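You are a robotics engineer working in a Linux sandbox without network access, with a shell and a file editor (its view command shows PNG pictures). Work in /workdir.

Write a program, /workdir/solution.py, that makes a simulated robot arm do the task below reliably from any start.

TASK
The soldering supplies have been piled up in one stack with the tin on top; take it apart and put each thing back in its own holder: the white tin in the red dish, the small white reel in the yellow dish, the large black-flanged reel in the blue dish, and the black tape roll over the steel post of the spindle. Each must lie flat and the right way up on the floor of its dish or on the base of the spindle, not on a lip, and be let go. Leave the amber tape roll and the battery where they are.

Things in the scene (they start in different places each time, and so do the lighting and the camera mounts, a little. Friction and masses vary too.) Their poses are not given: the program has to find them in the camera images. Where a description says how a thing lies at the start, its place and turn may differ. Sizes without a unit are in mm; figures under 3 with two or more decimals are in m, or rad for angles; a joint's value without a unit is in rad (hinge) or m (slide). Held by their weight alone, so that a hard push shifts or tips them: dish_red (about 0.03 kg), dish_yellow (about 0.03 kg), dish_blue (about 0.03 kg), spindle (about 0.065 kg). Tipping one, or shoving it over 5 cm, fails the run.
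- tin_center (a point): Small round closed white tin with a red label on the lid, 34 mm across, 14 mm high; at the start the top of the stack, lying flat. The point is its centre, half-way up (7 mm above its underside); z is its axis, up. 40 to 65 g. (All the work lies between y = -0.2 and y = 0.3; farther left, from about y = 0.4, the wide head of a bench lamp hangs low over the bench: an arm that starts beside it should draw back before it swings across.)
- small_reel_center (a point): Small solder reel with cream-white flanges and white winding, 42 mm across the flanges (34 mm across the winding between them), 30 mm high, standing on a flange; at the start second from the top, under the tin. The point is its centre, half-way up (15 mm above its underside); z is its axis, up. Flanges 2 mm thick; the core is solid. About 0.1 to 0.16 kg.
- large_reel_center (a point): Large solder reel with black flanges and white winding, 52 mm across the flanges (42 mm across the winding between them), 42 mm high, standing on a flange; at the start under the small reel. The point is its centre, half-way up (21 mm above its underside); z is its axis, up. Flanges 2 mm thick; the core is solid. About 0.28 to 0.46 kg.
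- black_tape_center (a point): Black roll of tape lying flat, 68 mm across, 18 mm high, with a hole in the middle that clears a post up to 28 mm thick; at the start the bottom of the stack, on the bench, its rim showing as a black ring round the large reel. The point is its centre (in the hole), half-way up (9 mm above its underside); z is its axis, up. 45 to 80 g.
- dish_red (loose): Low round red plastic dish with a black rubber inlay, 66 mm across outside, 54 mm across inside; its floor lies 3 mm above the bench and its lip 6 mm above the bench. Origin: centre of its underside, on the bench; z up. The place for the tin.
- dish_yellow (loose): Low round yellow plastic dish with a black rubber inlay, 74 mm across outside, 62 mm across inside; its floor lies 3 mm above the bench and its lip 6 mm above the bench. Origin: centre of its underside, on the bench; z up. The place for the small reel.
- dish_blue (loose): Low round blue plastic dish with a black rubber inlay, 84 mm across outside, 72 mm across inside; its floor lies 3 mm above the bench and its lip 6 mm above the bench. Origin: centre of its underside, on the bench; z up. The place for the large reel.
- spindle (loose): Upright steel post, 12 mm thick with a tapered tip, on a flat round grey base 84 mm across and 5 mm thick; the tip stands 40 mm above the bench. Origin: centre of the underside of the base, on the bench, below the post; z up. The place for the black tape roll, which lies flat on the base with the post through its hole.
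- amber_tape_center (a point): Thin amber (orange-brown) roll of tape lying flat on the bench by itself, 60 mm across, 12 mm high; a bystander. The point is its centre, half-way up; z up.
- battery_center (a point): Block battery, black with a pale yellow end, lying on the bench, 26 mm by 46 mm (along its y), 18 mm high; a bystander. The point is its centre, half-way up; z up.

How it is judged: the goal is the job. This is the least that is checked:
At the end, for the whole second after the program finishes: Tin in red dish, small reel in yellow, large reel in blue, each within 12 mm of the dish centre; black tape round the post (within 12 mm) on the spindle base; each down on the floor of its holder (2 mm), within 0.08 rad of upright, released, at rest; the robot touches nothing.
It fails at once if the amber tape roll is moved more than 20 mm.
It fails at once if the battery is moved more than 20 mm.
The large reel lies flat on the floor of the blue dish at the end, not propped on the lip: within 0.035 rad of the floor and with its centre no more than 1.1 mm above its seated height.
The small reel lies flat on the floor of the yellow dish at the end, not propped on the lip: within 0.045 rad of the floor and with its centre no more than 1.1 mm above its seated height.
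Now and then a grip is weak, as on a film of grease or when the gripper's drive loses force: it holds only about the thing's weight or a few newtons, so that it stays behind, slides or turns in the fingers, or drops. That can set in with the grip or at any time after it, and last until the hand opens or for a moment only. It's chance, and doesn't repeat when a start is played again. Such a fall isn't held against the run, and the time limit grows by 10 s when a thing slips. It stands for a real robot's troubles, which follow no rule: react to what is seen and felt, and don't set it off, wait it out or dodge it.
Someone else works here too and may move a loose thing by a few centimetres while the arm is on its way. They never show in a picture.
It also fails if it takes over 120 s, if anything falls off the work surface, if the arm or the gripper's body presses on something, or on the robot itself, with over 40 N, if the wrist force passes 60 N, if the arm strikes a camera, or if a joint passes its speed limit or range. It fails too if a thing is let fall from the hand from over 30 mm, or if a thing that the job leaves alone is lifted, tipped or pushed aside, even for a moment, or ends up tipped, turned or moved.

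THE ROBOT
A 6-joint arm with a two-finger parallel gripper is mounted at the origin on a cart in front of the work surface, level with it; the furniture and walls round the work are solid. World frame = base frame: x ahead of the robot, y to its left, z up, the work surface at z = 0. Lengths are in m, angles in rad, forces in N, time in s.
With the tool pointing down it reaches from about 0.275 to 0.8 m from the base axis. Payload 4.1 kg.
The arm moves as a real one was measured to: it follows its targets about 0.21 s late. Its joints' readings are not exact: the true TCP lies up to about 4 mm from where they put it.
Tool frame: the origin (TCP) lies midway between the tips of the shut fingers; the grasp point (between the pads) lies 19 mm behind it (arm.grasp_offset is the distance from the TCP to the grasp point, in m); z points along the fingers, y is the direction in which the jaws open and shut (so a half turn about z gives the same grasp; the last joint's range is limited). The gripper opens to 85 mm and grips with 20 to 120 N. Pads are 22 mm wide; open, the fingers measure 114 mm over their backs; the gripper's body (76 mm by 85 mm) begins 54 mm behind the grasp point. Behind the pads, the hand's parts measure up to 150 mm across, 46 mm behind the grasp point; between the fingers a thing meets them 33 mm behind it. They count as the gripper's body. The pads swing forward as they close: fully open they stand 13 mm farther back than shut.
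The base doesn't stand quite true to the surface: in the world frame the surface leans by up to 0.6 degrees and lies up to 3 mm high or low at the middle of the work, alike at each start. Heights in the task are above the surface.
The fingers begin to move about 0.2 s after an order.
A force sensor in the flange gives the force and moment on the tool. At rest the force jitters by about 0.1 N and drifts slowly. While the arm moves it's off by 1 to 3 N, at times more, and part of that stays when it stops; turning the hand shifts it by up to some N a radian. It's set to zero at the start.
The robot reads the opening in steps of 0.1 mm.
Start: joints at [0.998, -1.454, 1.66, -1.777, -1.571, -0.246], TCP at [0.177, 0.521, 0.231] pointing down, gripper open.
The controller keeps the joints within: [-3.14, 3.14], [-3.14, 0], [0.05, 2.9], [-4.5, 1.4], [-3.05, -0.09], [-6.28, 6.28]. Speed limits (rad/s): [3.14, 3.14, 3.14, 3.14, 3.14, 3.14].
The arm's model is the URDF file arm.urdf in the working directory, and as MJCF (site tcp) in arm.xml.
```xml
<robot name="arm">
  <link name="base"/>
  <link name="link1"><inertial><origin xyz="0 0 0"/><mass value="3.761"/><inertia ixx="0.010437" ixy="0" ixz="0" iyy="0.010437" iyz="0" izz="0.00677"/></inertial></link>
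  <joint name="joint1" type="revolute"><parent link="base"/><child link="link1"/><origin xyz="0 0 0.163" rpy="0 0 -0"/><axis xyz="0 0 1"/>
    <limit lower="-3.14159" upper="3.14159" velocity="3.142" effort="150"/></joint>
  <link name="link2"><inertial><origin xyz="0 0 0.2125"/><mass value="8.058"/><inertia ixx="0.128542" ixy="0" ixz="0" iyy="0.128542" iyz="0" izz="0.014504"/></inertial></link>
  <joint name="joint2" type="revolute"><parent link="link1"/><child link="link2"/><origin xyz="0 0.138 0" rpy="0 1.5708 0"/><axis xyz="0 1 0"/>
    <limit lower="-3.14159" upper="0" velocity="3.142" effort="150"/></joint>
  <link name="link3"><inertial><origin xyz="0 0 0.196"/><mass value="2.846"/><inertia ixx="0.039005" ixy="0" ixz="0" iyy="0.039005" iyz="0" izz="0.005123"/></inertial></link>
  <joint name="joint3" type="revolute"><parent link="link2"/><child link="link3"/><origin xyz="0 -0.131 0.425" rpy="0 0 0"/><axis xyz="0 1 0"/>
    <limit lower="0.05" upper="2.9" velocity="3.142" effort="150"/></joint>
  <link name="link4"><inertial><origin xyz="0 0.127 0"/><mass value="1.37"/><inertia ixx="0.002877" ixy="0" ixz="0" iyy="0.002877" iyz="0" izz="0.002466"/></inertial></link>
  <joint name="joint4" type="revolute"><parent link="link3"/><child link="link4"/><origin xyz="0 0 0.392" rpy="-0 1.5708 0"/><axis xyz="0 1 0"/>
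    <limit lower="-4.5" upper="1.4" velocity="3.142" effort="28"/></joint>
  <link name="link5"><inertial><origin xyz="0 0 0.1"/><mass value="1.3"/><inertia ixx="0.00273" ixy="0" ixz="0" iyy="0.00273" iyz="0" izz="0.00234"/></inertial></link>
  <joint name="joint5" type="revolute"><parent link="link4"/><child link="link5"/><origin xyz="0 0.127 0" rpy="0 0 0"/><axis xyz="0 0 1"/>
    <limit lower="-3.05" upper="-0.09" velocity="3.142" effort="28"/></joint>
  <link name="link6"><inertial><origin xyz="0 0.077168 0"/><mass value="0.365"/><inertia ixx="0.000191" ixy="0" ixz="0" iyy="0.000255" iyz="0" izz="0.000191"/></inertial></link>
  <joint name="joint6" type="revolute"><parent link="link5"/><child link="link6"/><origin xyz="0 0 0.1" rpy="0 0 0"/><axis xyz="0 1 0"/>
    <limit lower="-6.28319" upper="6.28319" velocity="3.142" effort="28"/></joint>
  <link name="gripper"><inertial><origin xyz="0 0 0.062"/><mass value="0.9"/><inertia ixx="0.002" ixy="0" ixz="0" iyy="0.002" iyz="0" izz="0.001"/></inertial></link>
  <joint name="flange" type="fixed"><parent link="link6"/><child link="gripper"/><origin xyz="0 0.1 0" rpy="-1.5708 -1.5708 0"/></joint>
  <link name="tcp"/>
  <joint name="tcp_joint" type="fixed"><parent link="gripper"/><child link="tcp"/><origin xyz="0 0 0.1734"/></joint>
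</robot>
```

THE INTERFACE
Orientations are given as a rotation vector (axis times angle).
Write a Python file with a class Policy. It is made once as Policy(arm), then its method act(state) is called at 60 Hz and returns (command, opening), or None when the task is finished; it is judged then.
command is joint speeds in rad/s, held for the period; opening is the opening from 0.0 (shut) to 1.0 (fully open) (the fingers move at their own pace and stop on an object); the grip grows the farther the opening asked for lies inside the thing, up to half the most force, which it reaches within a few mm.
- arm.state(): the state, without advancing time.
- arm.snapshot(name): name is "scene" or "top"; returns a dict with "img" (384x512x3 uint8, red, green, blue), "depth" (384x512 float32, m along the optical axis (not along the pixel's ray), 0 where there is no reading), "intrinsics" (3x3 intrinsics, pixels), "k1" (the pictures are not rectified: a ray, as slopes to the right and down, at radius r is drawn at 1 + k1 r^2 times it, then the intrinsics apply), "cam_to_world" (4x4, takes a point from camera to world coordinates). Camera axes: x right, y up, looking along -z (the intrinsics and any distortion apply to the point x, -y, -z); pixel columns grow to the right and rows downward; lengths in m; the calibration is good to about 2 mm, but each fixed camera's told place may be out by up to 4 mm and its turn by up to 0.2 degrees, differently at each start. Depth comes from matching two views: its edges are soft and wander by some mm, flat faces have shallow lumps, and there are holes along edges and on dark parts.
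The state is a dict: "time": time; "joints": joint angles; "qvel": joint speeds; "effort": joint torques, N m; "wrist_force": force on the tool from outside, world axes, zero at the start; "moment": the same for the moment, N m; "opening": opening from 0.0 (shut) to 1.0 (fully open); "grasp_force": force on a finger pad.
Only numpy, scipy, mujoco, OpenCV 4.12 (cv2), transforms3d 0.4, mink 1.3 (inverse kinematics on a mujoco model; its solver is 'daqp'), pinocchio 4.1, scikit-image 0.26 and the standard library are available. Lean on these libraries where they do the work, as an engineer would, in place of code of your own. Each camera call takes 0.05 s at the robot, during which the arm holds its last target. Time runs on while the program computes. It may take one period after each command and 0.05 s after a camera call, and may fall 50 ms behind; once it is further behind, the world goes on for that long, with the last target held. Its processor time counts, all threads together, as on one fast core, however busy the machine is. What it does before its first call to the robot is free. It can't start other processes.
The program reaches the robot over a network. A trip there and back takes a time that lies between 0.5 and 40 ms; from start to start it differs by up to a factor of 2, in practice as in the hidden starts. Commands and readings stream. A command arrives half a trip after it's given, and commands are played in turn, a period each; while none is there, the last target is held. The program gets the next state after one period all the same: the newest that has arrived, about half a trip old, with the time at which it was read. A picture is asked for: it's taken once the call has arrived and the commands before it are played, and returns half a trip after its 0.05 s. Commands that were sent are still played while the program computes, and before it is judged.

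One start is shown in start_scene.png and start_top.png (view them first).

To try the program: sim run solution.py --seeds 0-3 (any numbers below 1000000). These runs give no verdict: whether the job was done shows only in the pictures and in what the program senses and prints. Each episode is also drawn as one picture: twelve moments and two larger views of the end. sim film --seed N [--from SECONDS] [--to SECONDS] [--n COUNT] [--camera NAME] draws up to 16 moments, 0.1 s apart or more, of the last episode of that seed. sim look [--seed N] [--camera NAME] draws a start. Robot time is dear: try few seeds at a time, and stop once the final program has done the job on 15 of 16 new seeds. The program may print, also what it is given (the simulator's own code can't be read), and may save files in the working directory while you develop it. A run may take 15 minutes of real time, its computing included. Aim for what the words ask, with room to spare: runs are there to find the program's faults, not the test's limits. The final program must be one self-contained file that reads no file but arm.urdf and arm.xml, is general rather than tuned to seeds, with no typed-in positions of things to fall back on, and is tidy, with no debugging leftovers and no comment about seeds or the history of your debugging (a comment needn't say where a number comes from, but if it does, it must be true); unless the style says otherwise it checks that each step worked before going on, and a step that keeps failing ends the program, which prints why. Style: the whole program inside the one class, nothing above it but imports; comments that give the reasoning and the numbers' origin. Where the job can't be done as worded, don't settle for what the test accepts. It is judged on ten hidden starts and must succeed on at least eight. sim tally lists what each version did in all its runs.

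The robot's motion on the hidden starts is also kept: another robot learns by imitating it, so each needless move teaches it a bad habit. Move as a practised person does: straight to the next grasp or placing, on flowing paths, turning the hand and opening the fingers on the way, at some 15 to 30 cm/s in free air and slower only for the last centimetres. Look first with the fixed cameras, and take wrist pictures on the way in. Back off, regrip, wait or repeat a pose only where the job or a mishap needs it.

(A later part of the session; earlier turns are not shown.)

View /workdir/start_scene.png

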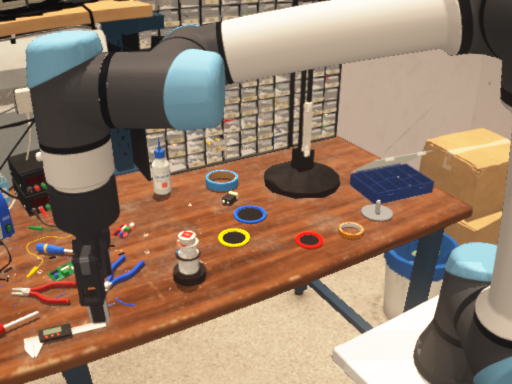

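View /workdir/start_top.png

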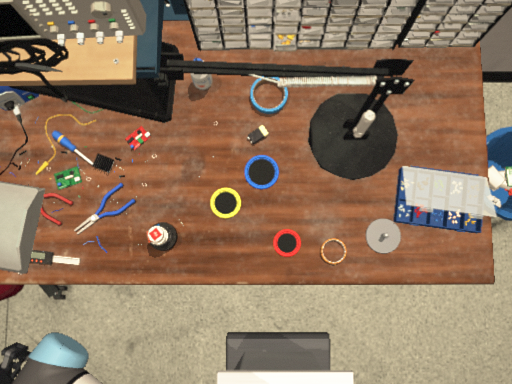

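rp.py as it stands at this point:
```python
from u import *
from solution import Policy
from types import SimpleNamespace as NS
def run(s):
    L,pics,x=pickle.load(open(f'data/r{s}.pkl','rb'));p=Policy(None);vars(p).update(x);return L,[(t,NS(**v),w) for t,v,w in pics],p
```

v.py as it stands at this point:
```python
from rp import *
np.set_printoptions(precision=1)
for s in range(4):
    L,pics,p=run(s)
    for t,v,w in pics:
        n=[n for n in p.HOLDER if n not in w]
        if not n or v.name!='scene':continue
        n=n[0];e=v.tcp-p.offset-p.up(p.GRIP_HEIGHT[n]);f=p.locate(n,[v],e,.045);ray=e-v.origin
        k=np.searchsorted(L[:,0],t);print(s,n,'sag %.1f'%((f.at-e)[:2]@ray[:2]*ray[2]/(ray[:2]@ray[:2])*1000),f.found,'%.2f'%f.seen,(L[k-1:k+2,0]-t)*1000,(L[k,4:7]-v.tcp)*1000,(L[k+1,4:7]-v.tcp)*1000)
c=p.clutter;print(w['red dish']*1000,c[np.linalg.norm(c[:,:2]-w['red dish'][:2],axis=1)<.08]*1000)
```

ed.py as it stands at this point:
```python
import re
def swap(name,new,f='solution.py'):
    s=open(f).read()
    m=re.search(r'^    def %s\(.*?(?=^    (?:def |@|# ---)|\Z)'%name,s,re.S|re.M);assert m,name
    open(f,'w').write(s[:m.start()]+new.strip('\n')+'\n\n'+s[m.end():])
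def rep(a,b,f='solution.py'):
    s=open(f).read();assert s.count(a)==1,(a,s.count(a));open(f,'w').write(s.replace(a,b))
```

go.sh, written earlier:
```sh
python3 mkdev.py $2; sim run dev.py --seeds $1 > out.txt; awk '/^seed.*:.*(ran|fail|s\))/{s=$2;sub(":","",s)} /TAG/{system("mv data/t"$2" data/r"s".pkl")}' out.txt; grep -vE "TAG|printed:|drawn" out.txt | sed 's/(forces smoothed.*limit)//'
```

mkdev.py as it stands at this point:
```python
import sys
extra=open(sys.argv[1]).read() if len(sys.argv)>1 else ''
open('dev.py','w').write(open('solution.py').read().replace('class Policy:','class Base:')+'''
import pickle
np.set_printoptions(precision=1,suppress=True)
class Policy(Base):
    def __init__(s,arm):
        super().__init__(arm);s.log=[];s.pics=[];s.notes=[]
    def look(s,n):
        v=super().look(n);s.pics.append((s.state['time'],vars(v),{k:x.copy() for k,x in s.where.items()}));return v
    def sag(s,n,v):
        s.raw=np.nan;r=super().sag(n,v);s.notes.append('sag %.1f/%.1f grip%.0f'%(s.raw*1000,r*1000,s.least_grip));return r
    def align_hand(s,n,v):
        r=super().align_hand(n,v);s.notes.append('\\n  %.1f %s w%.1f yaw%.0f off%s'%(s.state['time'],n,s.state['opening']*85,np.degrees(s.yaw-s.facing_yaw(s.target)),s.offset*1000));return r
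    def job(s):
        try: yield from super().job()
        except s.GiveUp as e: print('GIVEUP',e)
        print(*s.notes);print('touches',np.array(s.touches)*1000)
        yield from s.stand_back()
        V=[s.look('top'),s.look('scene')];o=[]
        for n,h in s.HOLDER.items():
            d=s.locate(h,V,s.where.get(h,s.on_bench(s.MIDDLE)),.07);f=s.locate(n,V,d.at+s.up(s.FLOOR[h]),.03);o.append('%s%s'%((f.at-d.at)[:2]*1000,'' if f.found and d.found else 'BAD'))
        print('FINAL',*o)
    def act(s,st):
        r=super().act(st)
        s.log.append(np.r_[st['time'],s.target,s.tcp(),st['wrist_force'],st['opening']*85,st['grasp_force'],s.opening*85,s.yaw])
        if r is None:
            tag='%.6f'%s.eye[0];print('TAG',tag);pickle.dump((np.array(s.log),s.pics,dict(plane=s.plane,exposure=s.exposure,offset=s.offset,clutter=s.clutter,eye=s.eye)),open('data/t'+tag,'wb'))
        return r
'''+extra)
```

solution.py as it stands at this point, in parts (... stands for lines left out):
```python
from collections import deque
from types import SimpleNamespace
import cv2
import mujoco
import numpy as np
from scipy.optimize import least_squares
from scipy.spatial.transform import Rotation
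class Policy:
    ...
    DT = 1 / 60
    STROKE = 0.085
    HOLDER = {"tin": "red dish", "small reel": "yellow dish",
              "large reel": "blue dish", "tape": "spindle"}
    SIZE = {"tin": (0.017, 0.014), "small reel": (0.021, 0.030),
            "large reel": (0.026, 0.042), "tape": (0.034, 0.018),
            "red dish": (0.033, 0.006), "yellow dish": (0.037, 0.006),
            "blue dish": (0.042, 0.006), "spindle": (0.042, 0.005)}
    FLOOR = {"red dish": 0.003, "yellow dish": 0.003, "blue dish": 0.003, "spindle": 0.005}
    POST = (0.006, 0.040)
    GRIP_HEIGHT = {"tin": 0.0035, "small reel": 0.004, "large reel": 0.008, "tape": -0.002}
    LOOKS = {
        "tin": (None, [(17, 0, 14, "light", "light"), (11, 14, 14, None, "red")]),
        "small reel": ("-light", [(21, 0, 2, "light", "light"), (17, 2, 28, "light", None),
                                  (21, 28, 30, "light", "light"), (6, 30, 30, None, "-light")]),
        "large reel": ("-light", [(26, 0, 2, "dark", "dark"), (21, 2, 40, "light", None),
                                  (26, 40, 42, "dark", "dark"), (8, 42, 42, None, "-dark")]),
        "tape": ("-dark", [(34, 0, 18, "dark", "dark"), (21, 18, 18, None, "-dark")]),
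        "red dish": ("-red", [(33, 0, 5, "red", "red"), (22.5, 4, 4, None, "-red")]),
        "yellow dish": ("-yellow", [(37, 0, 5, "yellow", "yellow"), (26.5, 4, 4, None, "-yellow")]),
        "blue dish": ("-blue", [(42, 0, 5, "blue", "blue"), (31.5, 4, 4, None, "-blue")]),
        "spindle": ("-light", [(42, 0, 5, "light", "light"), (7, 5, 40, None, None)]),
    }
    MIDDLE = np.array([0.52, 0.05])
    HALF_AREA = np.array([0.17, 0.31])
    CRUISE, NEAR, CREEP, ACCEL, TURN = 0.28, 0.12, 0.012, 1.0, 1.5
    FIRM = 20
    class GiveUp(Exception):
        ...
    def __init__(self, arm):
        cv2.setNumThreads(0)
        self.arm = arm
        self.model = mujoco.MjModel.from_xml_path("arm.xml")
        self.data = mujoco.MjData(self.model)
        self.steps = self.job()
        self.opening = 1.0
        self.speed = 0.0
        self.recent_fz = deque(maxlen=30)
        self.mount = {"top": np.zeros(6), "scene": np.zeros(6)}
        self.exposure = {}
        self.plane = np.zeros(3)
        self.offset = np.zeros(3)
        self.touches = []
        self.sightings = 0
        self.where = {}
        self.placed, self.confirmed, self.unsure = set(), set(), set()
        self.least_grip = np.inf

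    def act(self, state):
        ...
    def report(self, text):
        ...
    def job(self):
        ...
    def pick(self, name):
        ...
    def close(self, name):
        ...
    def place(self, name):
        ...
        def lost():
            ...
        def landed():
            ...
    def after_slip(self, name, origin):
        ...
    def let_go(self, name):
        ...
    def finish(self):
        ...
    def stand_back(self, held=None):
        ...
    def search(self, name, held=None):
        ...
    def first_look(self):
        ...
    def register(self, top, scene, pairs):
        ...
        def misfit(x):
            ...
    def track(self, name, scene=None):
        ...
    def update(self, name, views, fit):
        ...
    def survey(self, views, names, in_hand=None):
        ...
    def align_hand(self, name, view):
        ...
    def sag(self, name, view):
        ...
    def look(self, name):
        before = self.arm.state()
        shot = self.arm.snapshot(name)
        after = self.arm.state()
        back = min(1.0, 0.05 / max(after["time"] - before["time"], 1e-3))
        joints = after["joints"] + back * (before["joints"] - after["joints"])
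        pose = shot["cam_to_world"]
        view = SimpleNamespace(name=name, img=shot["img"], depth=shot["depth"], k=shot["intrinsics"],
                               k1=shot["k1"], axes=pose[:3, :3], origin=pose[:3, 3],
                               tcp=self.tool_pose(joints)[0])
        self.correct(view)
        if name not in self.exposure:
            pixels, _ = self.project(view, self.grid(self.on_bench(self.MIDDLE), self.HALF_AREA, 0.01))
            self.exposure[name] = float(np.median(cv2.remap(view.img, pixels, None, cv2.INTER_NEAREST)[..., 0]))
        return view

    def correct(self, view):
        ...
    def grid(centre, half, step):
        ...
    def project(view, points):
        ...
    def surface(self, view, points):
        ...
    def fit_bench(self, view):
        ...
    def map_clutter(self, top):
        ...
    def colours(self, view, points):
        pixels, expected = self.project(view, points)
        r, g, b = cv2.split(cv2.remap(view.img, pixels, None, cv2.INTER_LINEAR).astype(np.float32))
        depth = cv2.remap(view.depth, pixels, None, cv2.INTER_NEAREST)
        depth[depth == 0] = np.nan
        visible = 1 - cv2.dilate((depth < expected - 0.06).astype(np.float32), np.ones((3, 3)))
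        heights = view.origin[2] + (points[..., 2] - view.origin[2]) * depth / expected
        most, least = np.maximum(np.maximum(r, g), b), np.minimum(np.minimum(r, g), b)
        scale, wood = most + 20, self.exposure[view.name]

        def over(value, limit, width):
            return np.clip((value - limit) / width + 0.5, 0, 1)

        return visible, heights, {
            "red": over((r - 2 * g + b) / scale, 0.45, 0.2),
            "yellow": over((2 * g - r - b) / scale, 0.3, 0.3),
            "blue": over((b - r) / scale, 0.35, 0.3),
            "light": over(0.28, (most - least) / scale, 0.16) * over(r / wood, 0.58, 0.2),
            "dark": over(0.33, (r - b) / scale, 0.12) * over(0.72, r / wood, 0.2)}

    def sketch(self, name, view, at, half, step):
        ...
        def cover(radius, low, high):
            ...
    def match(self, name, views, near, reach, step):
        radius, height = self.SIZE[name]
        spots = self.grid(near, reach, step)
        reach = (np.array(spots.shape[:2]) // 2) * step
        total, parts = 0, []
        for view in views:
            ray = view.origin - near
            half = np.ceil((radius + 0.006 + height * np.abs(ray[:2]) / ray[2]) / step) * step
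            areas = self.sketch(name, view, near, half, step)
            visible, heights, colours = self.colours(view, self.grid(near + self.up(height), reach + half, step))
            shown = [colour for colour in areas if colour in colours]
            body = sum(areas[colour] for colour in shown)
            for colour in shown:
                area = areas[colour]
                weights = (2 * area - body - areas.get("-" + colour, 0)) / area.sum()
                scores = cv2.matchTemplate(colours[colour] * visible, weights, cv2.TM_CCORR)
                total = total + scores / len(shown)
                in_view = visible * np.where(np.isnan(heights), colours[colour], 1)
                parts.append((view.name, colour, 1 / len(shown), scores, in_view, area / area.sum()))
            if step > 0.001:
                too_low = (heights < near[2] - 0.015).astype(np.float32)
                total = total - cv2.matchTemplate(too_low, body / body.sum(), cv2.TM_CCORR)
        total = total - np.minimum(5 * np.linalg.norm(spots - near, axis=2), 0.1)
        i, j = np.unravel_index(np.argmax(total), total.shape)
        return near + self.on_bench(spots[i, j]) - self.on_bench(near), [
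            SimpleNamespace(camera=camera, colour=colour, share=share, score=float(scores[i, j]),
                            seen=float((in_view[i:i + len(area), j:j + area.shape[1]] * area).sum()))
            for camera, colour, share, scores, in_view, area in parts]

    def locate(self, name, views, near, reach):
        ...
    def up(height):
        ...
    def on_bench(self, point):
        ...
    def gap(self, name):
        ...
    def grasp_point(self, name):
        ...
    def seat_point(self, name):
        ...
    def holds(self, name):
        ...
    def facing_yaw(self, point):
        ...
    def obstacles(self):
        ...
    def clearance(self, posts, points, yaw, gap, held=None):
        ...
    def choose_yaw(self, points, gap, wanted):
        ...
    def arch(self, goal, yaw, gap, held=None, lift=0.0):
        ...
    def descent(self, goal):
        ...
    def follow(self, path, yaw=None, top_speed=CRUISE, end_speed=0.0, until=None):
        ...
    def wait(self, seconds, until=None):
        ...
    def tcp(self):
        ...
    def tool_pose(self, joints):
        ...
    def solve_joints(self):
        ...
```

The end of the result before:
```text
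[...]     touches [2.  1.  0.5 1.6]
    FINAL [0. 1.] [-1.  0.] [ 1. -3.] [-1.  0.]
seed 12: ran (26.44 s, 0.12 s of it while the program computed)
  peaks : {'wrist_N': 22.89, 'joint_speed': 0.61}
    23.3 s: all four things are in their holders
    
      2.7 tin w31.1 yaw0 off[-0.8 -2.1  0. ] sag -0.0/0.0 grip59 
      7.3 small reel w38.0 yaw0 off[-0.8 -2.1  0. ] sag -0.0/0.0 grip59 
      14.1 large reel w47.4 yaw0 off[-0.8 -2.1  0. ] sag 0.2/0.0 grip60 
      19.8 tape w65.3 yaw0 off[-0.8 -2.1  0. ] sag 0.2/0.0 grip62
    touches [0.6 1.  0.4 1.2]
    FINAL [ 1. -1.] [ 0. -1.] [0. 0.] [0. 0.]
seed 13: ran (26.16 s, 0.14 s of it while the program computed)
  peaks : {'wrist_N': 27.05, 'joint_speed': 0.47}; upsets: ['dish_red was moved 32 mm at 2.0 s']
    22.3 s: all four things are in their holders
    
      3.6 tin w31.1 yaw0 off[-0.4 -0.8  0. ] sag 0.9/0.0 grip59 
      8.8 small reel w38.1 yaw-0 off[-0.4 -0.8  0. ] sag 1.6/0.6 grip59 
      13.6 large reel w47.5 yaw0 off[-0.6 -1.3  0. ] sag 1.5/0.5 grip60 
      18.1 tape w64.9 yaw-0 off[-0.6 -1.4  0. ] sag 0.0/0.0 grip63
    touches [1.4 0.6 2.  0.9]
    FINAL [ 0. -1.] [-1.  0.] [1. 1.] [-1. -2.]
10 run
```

```bash
cd /workdir; cat > v.py <<'E'
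from rp import *
np.set_printoptions(precision=2)
ims=[]
for s,n in((5,'tin'),(6,'large reel')):
    L,pics,p=run(s);V=[pics[-2][1],pics[-1][1]];w=pics[-1][2]
    for m in(n,p.HOLDER[n]): print(m,[(x.camera,x.colour,round(x.score,2),round(x.seen,2)) for x in p.match(m,V,w[m],.004,.001)[1]])
    ims.append(np.hstack([v.img for v in V]))
for s,t0 in((6,3.5),(6,5.7),(10,4.4)):
    L,pics,p=run(s);k=(L[:,0]>t0)&(L[:,0]<t0+.6);print((L[k][::2][:,[0,6,9,10,11]]*[1,1000,1,1,1]).T)
L,pics,p=run(6);r=[]
for t,v,w in [x for x in pics if x[1].name=='scene'][:8]:
    a,b=p.project(v,np.float32([[pics[3][2]['tin']]]))[0][0,0].astype(int);r.append(cv2.resize(v.img[b-25:b+25,a-25:a+25],(128,128)))
cv2.imwrite('a.png',cv2.resize(np.vstack(ims+[np.hstack(r)])[...,::-1],None,fx=1.6,fy=1.6,interpolation=2))
E
python3 v.py
```

View /workdir/a.png

```text
tin [('top', 'light', 0.86, 1.0), ('top', 'red', 0.47, 1.0), ('scene', 'light', 0.81, 1.0), ('scene', 'red', 0.02, 1.0)]
red dish [('top', 'red', 0.75, 1.0), ('scene', 'red', 0.65, 1.0)]
large reel [('top', 'dark', 0.82, 1.0), ('scene', 'dark', 0.5, 0.94), ('scene', 'light', -0.07, 1.0)]
blue dish [('top', 'blue', 0.72, 1.0), ('scene', 'blue', 0.67, 0.92)]
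[[  3.54   3.58   3.61   3.64   3.67   3.71   3.74   3.77   3.81   3.84   3.88   3.91   3.94   3.98   4.01   4.04   4.08]
 [ 94.23  94.22  94.14  94.07  94.11  94.52  95.45  96.82  98.45 100.19 101.91 103.5  104.91 106.01 107.03 107.86 108.47]
 [  8.     8.11   2.19   1.71  -1.7   -1.11  -1.1   -0.33  -0.28  -0.66  -0.03  -0.4   -1.03   0.06  -0.25  -0.42   0.59]
 [ 30.84  30.84  30.71  30.71  32.56  33.62  33.89  33.89  33.89  33.89  31.64  26.34  21.31  20.12  19.99  19.99  19.99]
 [ 58.71  58.69  59.52  59.68  19.83   5.5    2.2    1.73   1.23   0.53   0.     0.     0.     0.     0.     0.     0.  ]]
[[  5.71   5.81   5.84   5.88   5.91   5.94   5.97   6.01   6.04   6.08   6.11   6.14   6.17   6.21   6.24   6.28]
 [ 94.01  94.23  94.23  94.23  94.2   94.27  94.64  95.54  96.9   98.54 100.31 102.03 103.64 105.04 106.14 107.14]
 [  6.66   7.64   8.     7.99   2.46  -0.1   -1.02  -1.28  -0.91   0.57   0.32   0.11  -0.14   1.45   1.72   1.77]
 [ 32.04  30.84  30.84  30.84  30.71  30.71  32.56  33.62  33.89  33.89  33.89  30.98  25.68  20.92  20.12  19.99]
 [ 37.1   58.72  58.71  58.73  59.65  59.55  19.84   5.5    2.65   1.47   0.57   0.     0.     0.     0.     0.  ]]
[[  4.47   4.5    4.53   4.57   4.6    4.63   4.67   4.7    4.73   4.77   4.8    4.83   4.87   4.9    4.93   4.97]
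 [ 94.77  94.76  94.64  94.59  94.55  94.78  95.48  96.61  98.01  99.51 101.02 102.46 103.79 104.97 106.01 106.91]
 [  8.55   8.26   2.95   2.58  -0.99  -1.04  -0.97  -1.1   -0.81  -0.82   0.06   1.35   0.09   0.24   0.53  -0.37]
 [ 30.84  30.84  30.84  30.84  32.56  33.62  33.89  33.89  33.89  33.89  33.89  33.09  28.06  22.64  20.25  19.99]
 [ 58.68  58.68  59.6   59.67  19.84   5.53   3.01   2.27   1.8    1.35   0.83   0.     0.     0.     0.     0.  ]]
```

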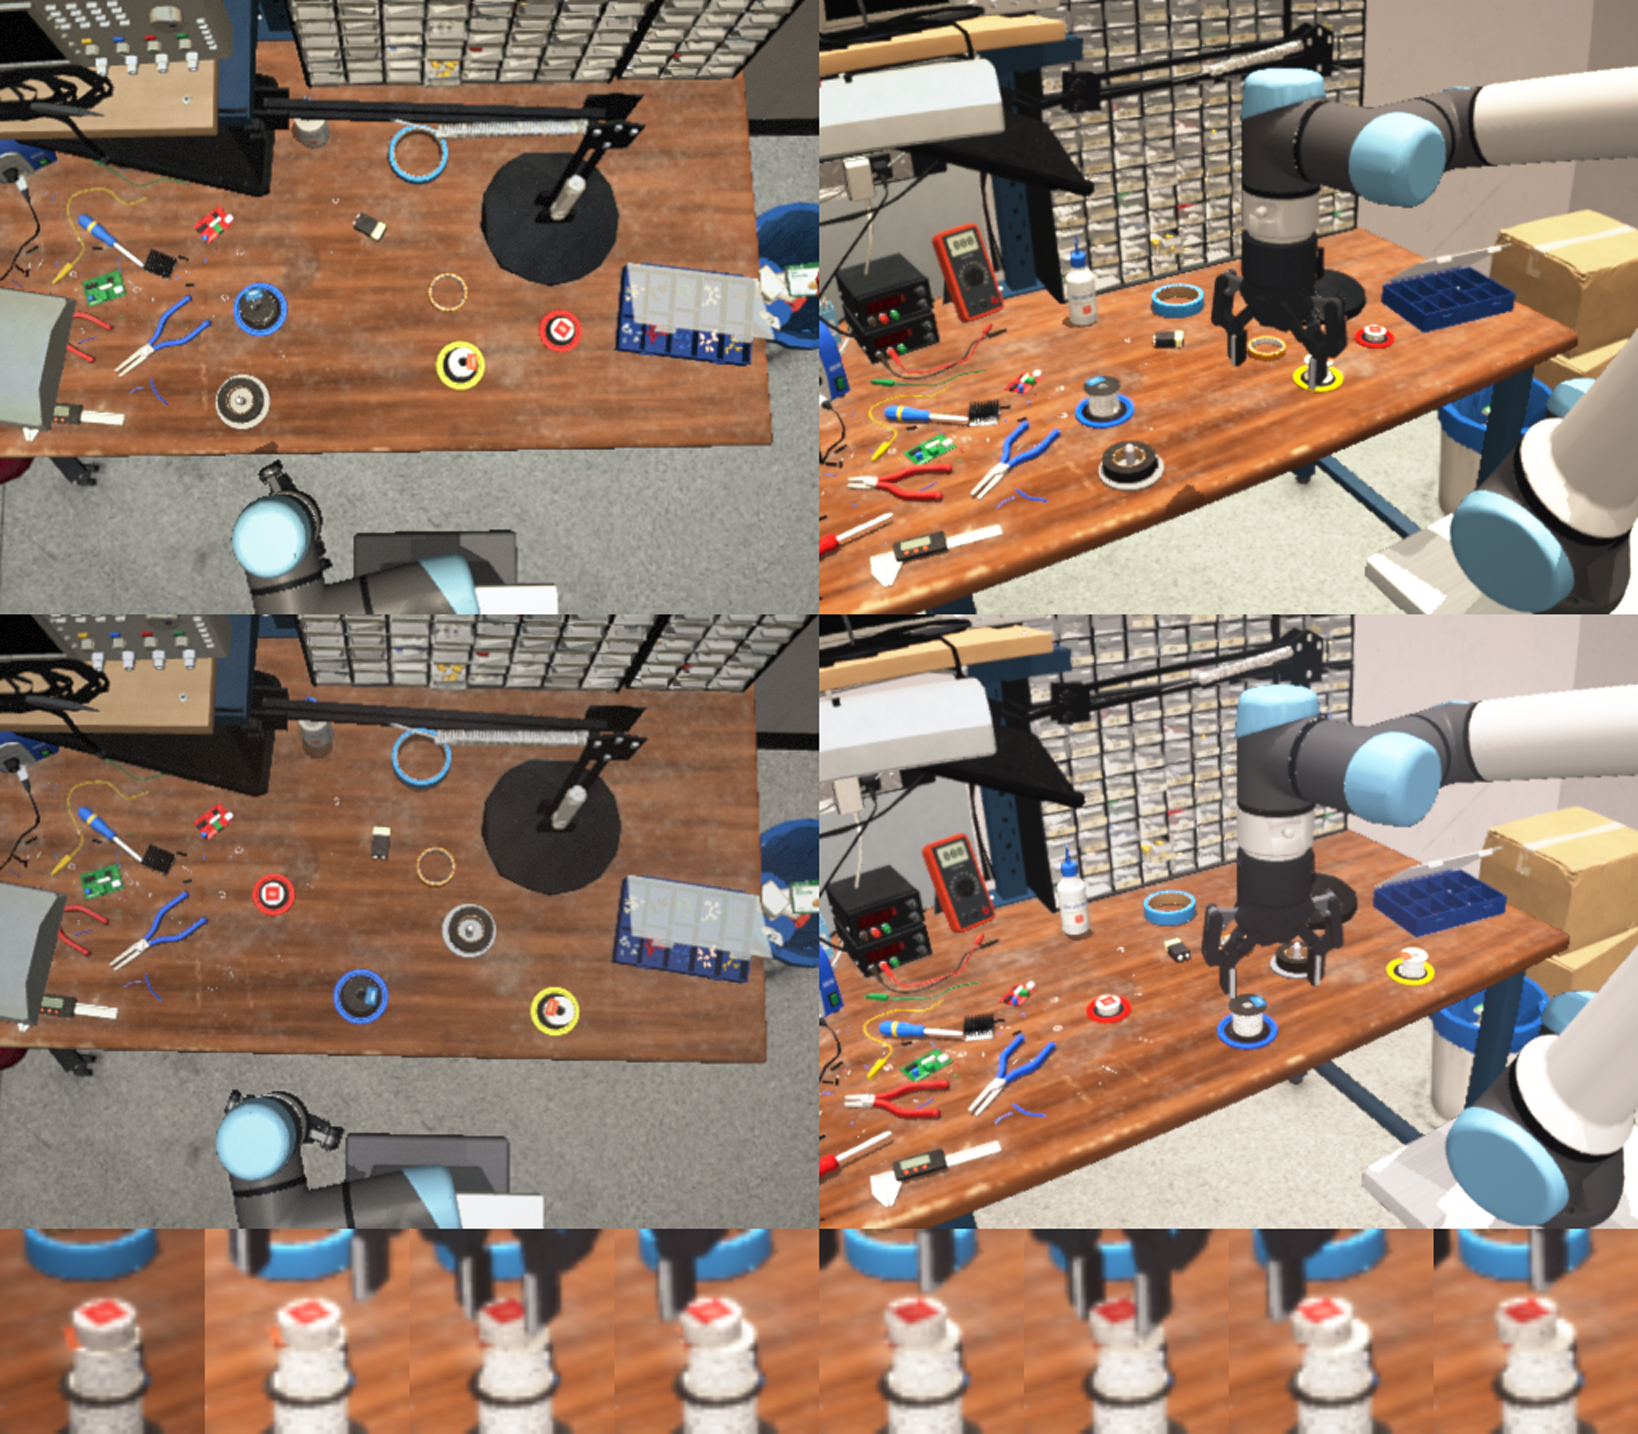

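```bash
cd /workdir; cat > e3.py <<'E'
from ed import *
rep('''        if name not in self.exposure:
            pixels, _ = self.project(view, self.grid(self.on_bench(self.MIDDLE), self.HALF_AREA, 0.01))
            self.exposure[name] = float(np.median(cv2.remap(view.img, pixels, None, cv2.INTER_NEAREST)[..., 0]))
        return view
''','''        view.wood = self.wood_level(view)
        return view

    def wood_level(self, view):
        pixels, _ = self.project(view, self.grid(self.on_bench(self.MIDDLE), self.HALF_AREA, 0.01))
        r, _, b = cv2.split(cv2.remap(view.img, pixels, None, cv2.INTER_NEAREST))
        return float(np.median(r[r > 1.4 * b]))
''')
rep("self.exposure[view.name]","view.wood")
rep("        self.exposure = {}\n","")
rep("exposure=s.exposure,","",'mkdev.py')
rep('None, "red")]),','None, "label")]),')
rep('''            "yellow": over''','''            "label": over((r - g) / scale, 0.25, 0.2) * over(0.19, (g - b) / (most - least + 10), 0.1),
            "yellow": over''')
rep('''        i, j = np.unr''','''        for other in self.HOLDER.keys() & self.where.keys() - {name} if name in self.HOLDER else ():
            at, (other_radius, other_height) = self.where[other], self.SIZE[other]
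            if min(near[2] + height, at[2] + other_height) - max(near[2], at[2]) > 0.007:
                total = total - (np.linalg.norm(spots[..., :2] - at[:2], axis=2) < max(radius, other_radius))
        i, j = np.unr''')
E
python3 e3.py; cat > v.py <<'E'
from rp import *
from collections import defaultdict
A=defaultdict(list)
for s in range(4,14):
    L,pics,p=run(s)
    for t,v,w in pics:
        v.wood=p.wood_level(v);p.where=w
        for n in w:
            if n in p.HOLDER and any(m!=n and np.linalg.norm((w[m]-w[n])[:2])<.02 and w[m][2]>w[n][2] for m in w):continue
            if n=='spindle' and 'tape' in w and np.linalg.norm(w['tape']-w[n])<.02:n2='loaded spindle'
            else:n2=n
            for x in p.match(n,[v],w[n],.007,.001)[1]:
                if x.seen>.7:A[n2,x.camera,x.colour].append((round(x.score/x.seen,2),s,round(t,1)))
for k in sorted(A): a=sorted(A[k]);print(k,len(a),a[len(a)//10][0],a[len(a)//2][0],a[:4])
E
python3 v.py
cat > drop.txt <<'E'
    def place(s,name):
        s.dropped=getattr(s,'dropped',set())
        rng=np.random.default_rng(int(abs(s.eye[0])*1e7))
        which=list(s.HOLDER)[rng.integers(4)]
        if name==which and name not in s.dropped:
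            s.dropped.add(name);s.td=s.state['time']+rng.uniform(.35,1.);s.wd=(2*s.SIZE[name][0]+.002)/.085;print('TESTDROP',name,round(s.td,1))
        yield from super().place(name)
    act0=act
    def act(s,st):
        r=s.act0(st)
        if r and 0<st['time']-getattr(s,'td',-9)<.2: return r[0],s.wd
        return r
E
bash go.sh 20-29 drop.txt | grep -v " yaw"
```

```text
('blue dish', 'scene', 'blue') 184 0.69 0.77 [(0.51, 8, 16.8), (0.57, 10, 19.5), (0.62, 7, 15.3), (0.65, 4, 15.4)]
('blue dish', 'top', 'blue') 68 0.71 0.85 [(0.66, 11, 20.3), (0.67, 8, 20.0), (0.67, 8, 26.2), (0.68, 11, 19.4)]
('large reel', 'scene', 'dark') 103 0.72 0.84 [(0.56, 7, 22.9), (0.66, 7, 17.5), (0.67, 7, 16.6), (0.68, 7, 15.3)]
('large reel', 'scene', 'light') 105 0.63 0.77 [(0.33, 10, 21.8), (0.34, 10, 22.8), (0.38, 10, 13.1), (0.46, 10, 28.7)]
('large reel', 'top', 'dark') 42 0.84 0.87 [(0.81, 6, 25.5), (0.82, 6, 24.6), (0.82, 6, 27.6), (0.84, 4, 17.7)]
('loaded spindle', 'scene', 'light') 26 0.12 0.28 [(0.06, 7, 19.8), (0.08, 7, 20.7), (0.12, 5, 20.1), (0.13, 5, 21.0)]
('loaded spindle', 'top', 'light') 10 0.57 0.6 [(0.56, 5, 22.6), (0.57, 11, 22.1), (0.59, 4, 23.8), (0.59, 7, 22.9)]
('red dish', 'scene', 'red') 184 0.66 0.7 [(-0.12, 9, 2.6), (-0.12, 9, 3.4), (-0.06, 13, 3.6), (-0.05, 13, 2.7)]
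('red dish', 'top', 'red') 79 0.71 0.76 [(-0.19, 9, 3.2), (0.66, 6, 17.9), (0.67, 6, 22.1), (0.7, 6, 24.6)]
('small reel', 'scene', 'light') 145 0.69 0.78 [(0.54, 8, 8.6), (0.54, 8, 10.9), (0.61, 11, 10.7), (0.63, 6, 12.2)]
('small reel', 'top', 'light') 56 0.56 0.63 [(0.47, 11, 6.0), (0.49, 12, 4.9), (0.52, 13, 6.0), (0.54, 9, 14.8)]
('spindle', 'scene', 'light') 147 0.92 0.94 [(0.32, 7, 18.5), (0.53, 4, 19.5), (0.59, 5, 19.0), (0.71, 12, 15.8)]
('spindle', 'top', 'light') 68 0.95 0.97 [(0.93, 6, 4.3), (0.93, 6, 22.1), (0.94, 6, 6.5), (0.94, 6, 10.0)]
('tape', 'scene', 'dark') 64 0.57 0.76 [(0.43, 8, 24.1), (0.45, 8, 15.8), (0.46, 8, 16.8), (0.5, 5, 20.1)]
('tape', 'top', 'dark') 19 0.81 0.84 [(0.78, 11, 22.1), (0.81, 8, 26.2), (0.81, 13, 24.6), (0.82, 6, 27.6)]
('tin', 'scene', 'label') 176 0.56 0.7 [(0.42, 8, 15.8), (0.44, 5, 7.5), (0.44, 5, 9.6), (0.44, 5, 11.7)]
('tin', 'scene', 'light') 175 0.67 0.84 [(0.39, 8, 10.9), (0.4, 8, 9.9), (0.45, 8, 7.5), (0.45, 8, 19.3)]
('tin', 'top', 'label') 74 0.68 0.72 [(0.65, 8, 16.8), (0.66, 4, 12.9), (0.66, 8, 13.4), (0.66, 8, 20.0)]
('tin', 'top', 'light') 74 0.81 0.85 [(0.8, 7, 18.5), (0.8, 7, 20.7), (0.81, 7, 8.8), (0.81, 7, 11.1)]
('yellow dish', 'scene', 'yellow') 170 0.67 0.73 [(0.46, 7, 11.1), (0.5, 4, 10.4), (0.5, 8, 10.9), (0.51, 13, 11.0)]
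('yellow dish', 'top', 'yellow') 67 0.82 0.85 [(0.72, 5, 5.9), (0.81, 11, 19.4), (0.81, 11, 20.3), (0.82, 8, 5.7)]
seed 20: stopped at 0.17 s: the program stopped with an error, or used up its computing time (0.17 s)
  peaks : {'wrist_N': 0.02, 'joint_speed': 0.0}
    Traceback (most recent call last):
      File "/workdir/dev.py", line 716, in act
        r=s.act0(st)
      File "/workdir/dev.py", line 702, in act
        r=super().act(st)
      File "/workdir/dev.py", line 69, in act
        next(self.steps)
        ~~~~^^^^^^^^^^^^
      File "/workdir/dev.py", line 696, in job
        yield from s.stand_back()
      File "/workdir/dev.py", line 238, in stand_back
        yield from self.follow(self.arch(spot, self.yaw, self.STROKE, held))
                               ~~~~~~~~~^^^^^^^^^^^^^^^^^^^^^^^^^^^^^^^^^^^
      File "/workdir/dev.py", line 594, in arch
        start, posts = self.target, self.obstacles()
                                    ~~~~~~~~~~~~~~^^
      File "/workdir/dev.py", line 568, in obstacles
        return np.r_[posts, self.clutter] + np.r_[self.offset, 0]
                            ^^^^^^^^^^^^
    AttributeError: 'Policy' object has no attribute 'clutter'
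    GIVEUP the top camera does not show the red dish
    
    touches []
seed 21: ran (31.32 s, 0.24 s of it while the program computed)
  peaks : {'wrist_N': 26.59, 'joint_speed': 0.33}
    TESTDROP tin 3.7
    4.2 s: the tin slipped out of the fingers
    4.5 s: looking for the tin
    27.6 s: all four things are in their holders
    
    touches [1.7 1.2 1.2 3. ]
    FINAL [ 2. -3.] [1. 1.] [ 0. -1.] [ 1. -1.]
seed 22: ran (30.45 s, 0.17 s of it while the program computed)
  peaks : {'wrist_N': 25.1, 'joint_speed': 0.46}
    TESTDROP small reel 8.7
    9.3 s: the small reel slipped out of the fingers
    9.6 s: looking for the small reel
    26.7 s: all four things are in their holders
    
    touches [1.  0.9 1.1 1.5]
    FINAL [1. 0.] [0. 0.] [0. 0.] [ 0. -1.]
seed 23: ran (42.21 s, 0.39 s of it while the program computed)
  peaks : {'wrist_N': 20.0, 'joint_speed': 0.53}; upsets: ['dish_red was moved 27 mm at 1.8 s']
    15.7 s: the small reel does not sit properly in the yellow dish
    TESTDROP large reel 16.3
    16.8 s: the large reel slipped out of the fingers
    17.1 s: looking for the small reel
    24.3 s: looking for the large reel
    38.5 s: all four things are in their holders
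    
    touches [ 0.6  1.2 -2.7  0.3  0.8]
    FINAL [2. 2.] [-2.  2.] [0. 2.] [ 1. -1.]
seed 24: ran (36.09 s, 0.4 s of it while the program computed)
  peaks : {'wrist_N': 27.52, 'joint_speed': 0.53}; upsets: ['dish_red was moved 35 mm at 1.7 s']
    TESTDROP small reel 8.4
    8.9 s: the small reel slipped out of the fingers
    9.3 s: looking for the small reel
    14.2 s: the fingers stopped at 30 mm, which is not the small reel
    14.5 s: looking for the small reel
    20.0 s: the fingers stopped at 30 mm, which is not the small reel
    20.4 s: looking for the small reel
    25.9 s: the fingers stopped at 30 mm, which is not the small reel
    26.3 s: looking for the small reel
    31.8 s: the fingers stopped at 30 mm, which is not the small reel
    GIVEUP the small reel is not in the yellow dish after five tries
    
    touches [0.7]
    FINAL [0. 1.] [3. 3.]BAD [ 6. -8.]BAD [15. -8.]BAD
seed 25: ran (33.84 s, 0.23 s of it while the program computed)
  peaks : {'wrist_N': 20.06, 'joint_speed': 0.53}
    TESTDROP large reel 15.7
    16.3 s: the large reel slipped out of the fingers
    16.7 s: looking for the large reel
    30.7 s: all four things are in their holders
    
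    touches [-3.9  1.1  0.9  1.3]
    FINAL [-6. -4.] [-1.  0.] [0. 0.]BAD [-1.  1.]
seed 26: ran (21.93 s, 0.42 s of it while the program computed)
  peaks : {'wrist_N': 23.36, 'joint_speed': 0.47}
    TESTDROP large reel 15.2
    15.7 s: the large reel slipped out of the fingers
    16.0 s: looking for the large reel
    GIVEUP the large reel is nowhere to be seen lying flat
    
    touches [1.4 1.4]
    FINAL [1. 0.] [0. 1.] [ 7. -7.]BAD [0. 0.]BAD
seed 27: ran (34.58 s, 0.22 s of it while the program computed)
  peaks : {'wrist_N': 21.79, 'joint_speed': 0.52}; upsets: ['dish_red was moved 32 mm at 2.1 s']
    TESTDROP large reel 13.3
    13.8 s: the large reel slipped out of the fingers
    14.2 s: looking for the large reel
    19.8 s: the large reel slipped out of the fingers
    30.7 s: all four things are in their holders
    
    touches [5.7 1.3 0.7 0.3]
    FINAL [0. 0.] [ 0. -1.] [ 0. -1.] [ 1. -1.]
seed 28: ran (11.02 s, 0.24 s of it while the program computed)
  peaks : {'wrist_N': 10.91, 'joint_speed': 0.51}
    TESTDROP tin 4.2
    4.8 s: the tin slipped out of the fingers
    5.1 s: looking for the tin
    GIVEUP the tin is nowhere to be seen lying flat
    
    touches []
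    FINAL [ 2. -2.]BAD [1. 1.]BAD [ 0. -7.]BAD [0. 0.]BAD
seed 29: ran (36.62 s, 0.45 s of it while the program computed)
  peaks : {'wrist_N': 21.3, 'joint_speed': 0.5}
    TESTDROP large reel 15.2
    15.8 s: the large reel slipped out of the fingers
    16.1 s: looking for the large reel
    20.1 s: the fingers stopped at 39 mm, which is not the large reel
    20.5 s: looking for the large reel
    24.5 s: the fingers stopped at 39 mm, which is not the large reel
    24.8 s: looking for the large reel
    28.8 s: the fingers stopped at 41 mm, which is not the large reel
    29.2 s: looking for the large reel
    33.2 s: the fingers stopped at 39 mm, which is not the large reel
    GIVEUP the large reel is not in the blue dish after five tries
    
    touches [0.9 0.8]
    FINAL [ 1. -1.] [3. 0.] [-7.  1.] [0. 0.]BAD
10 run
```

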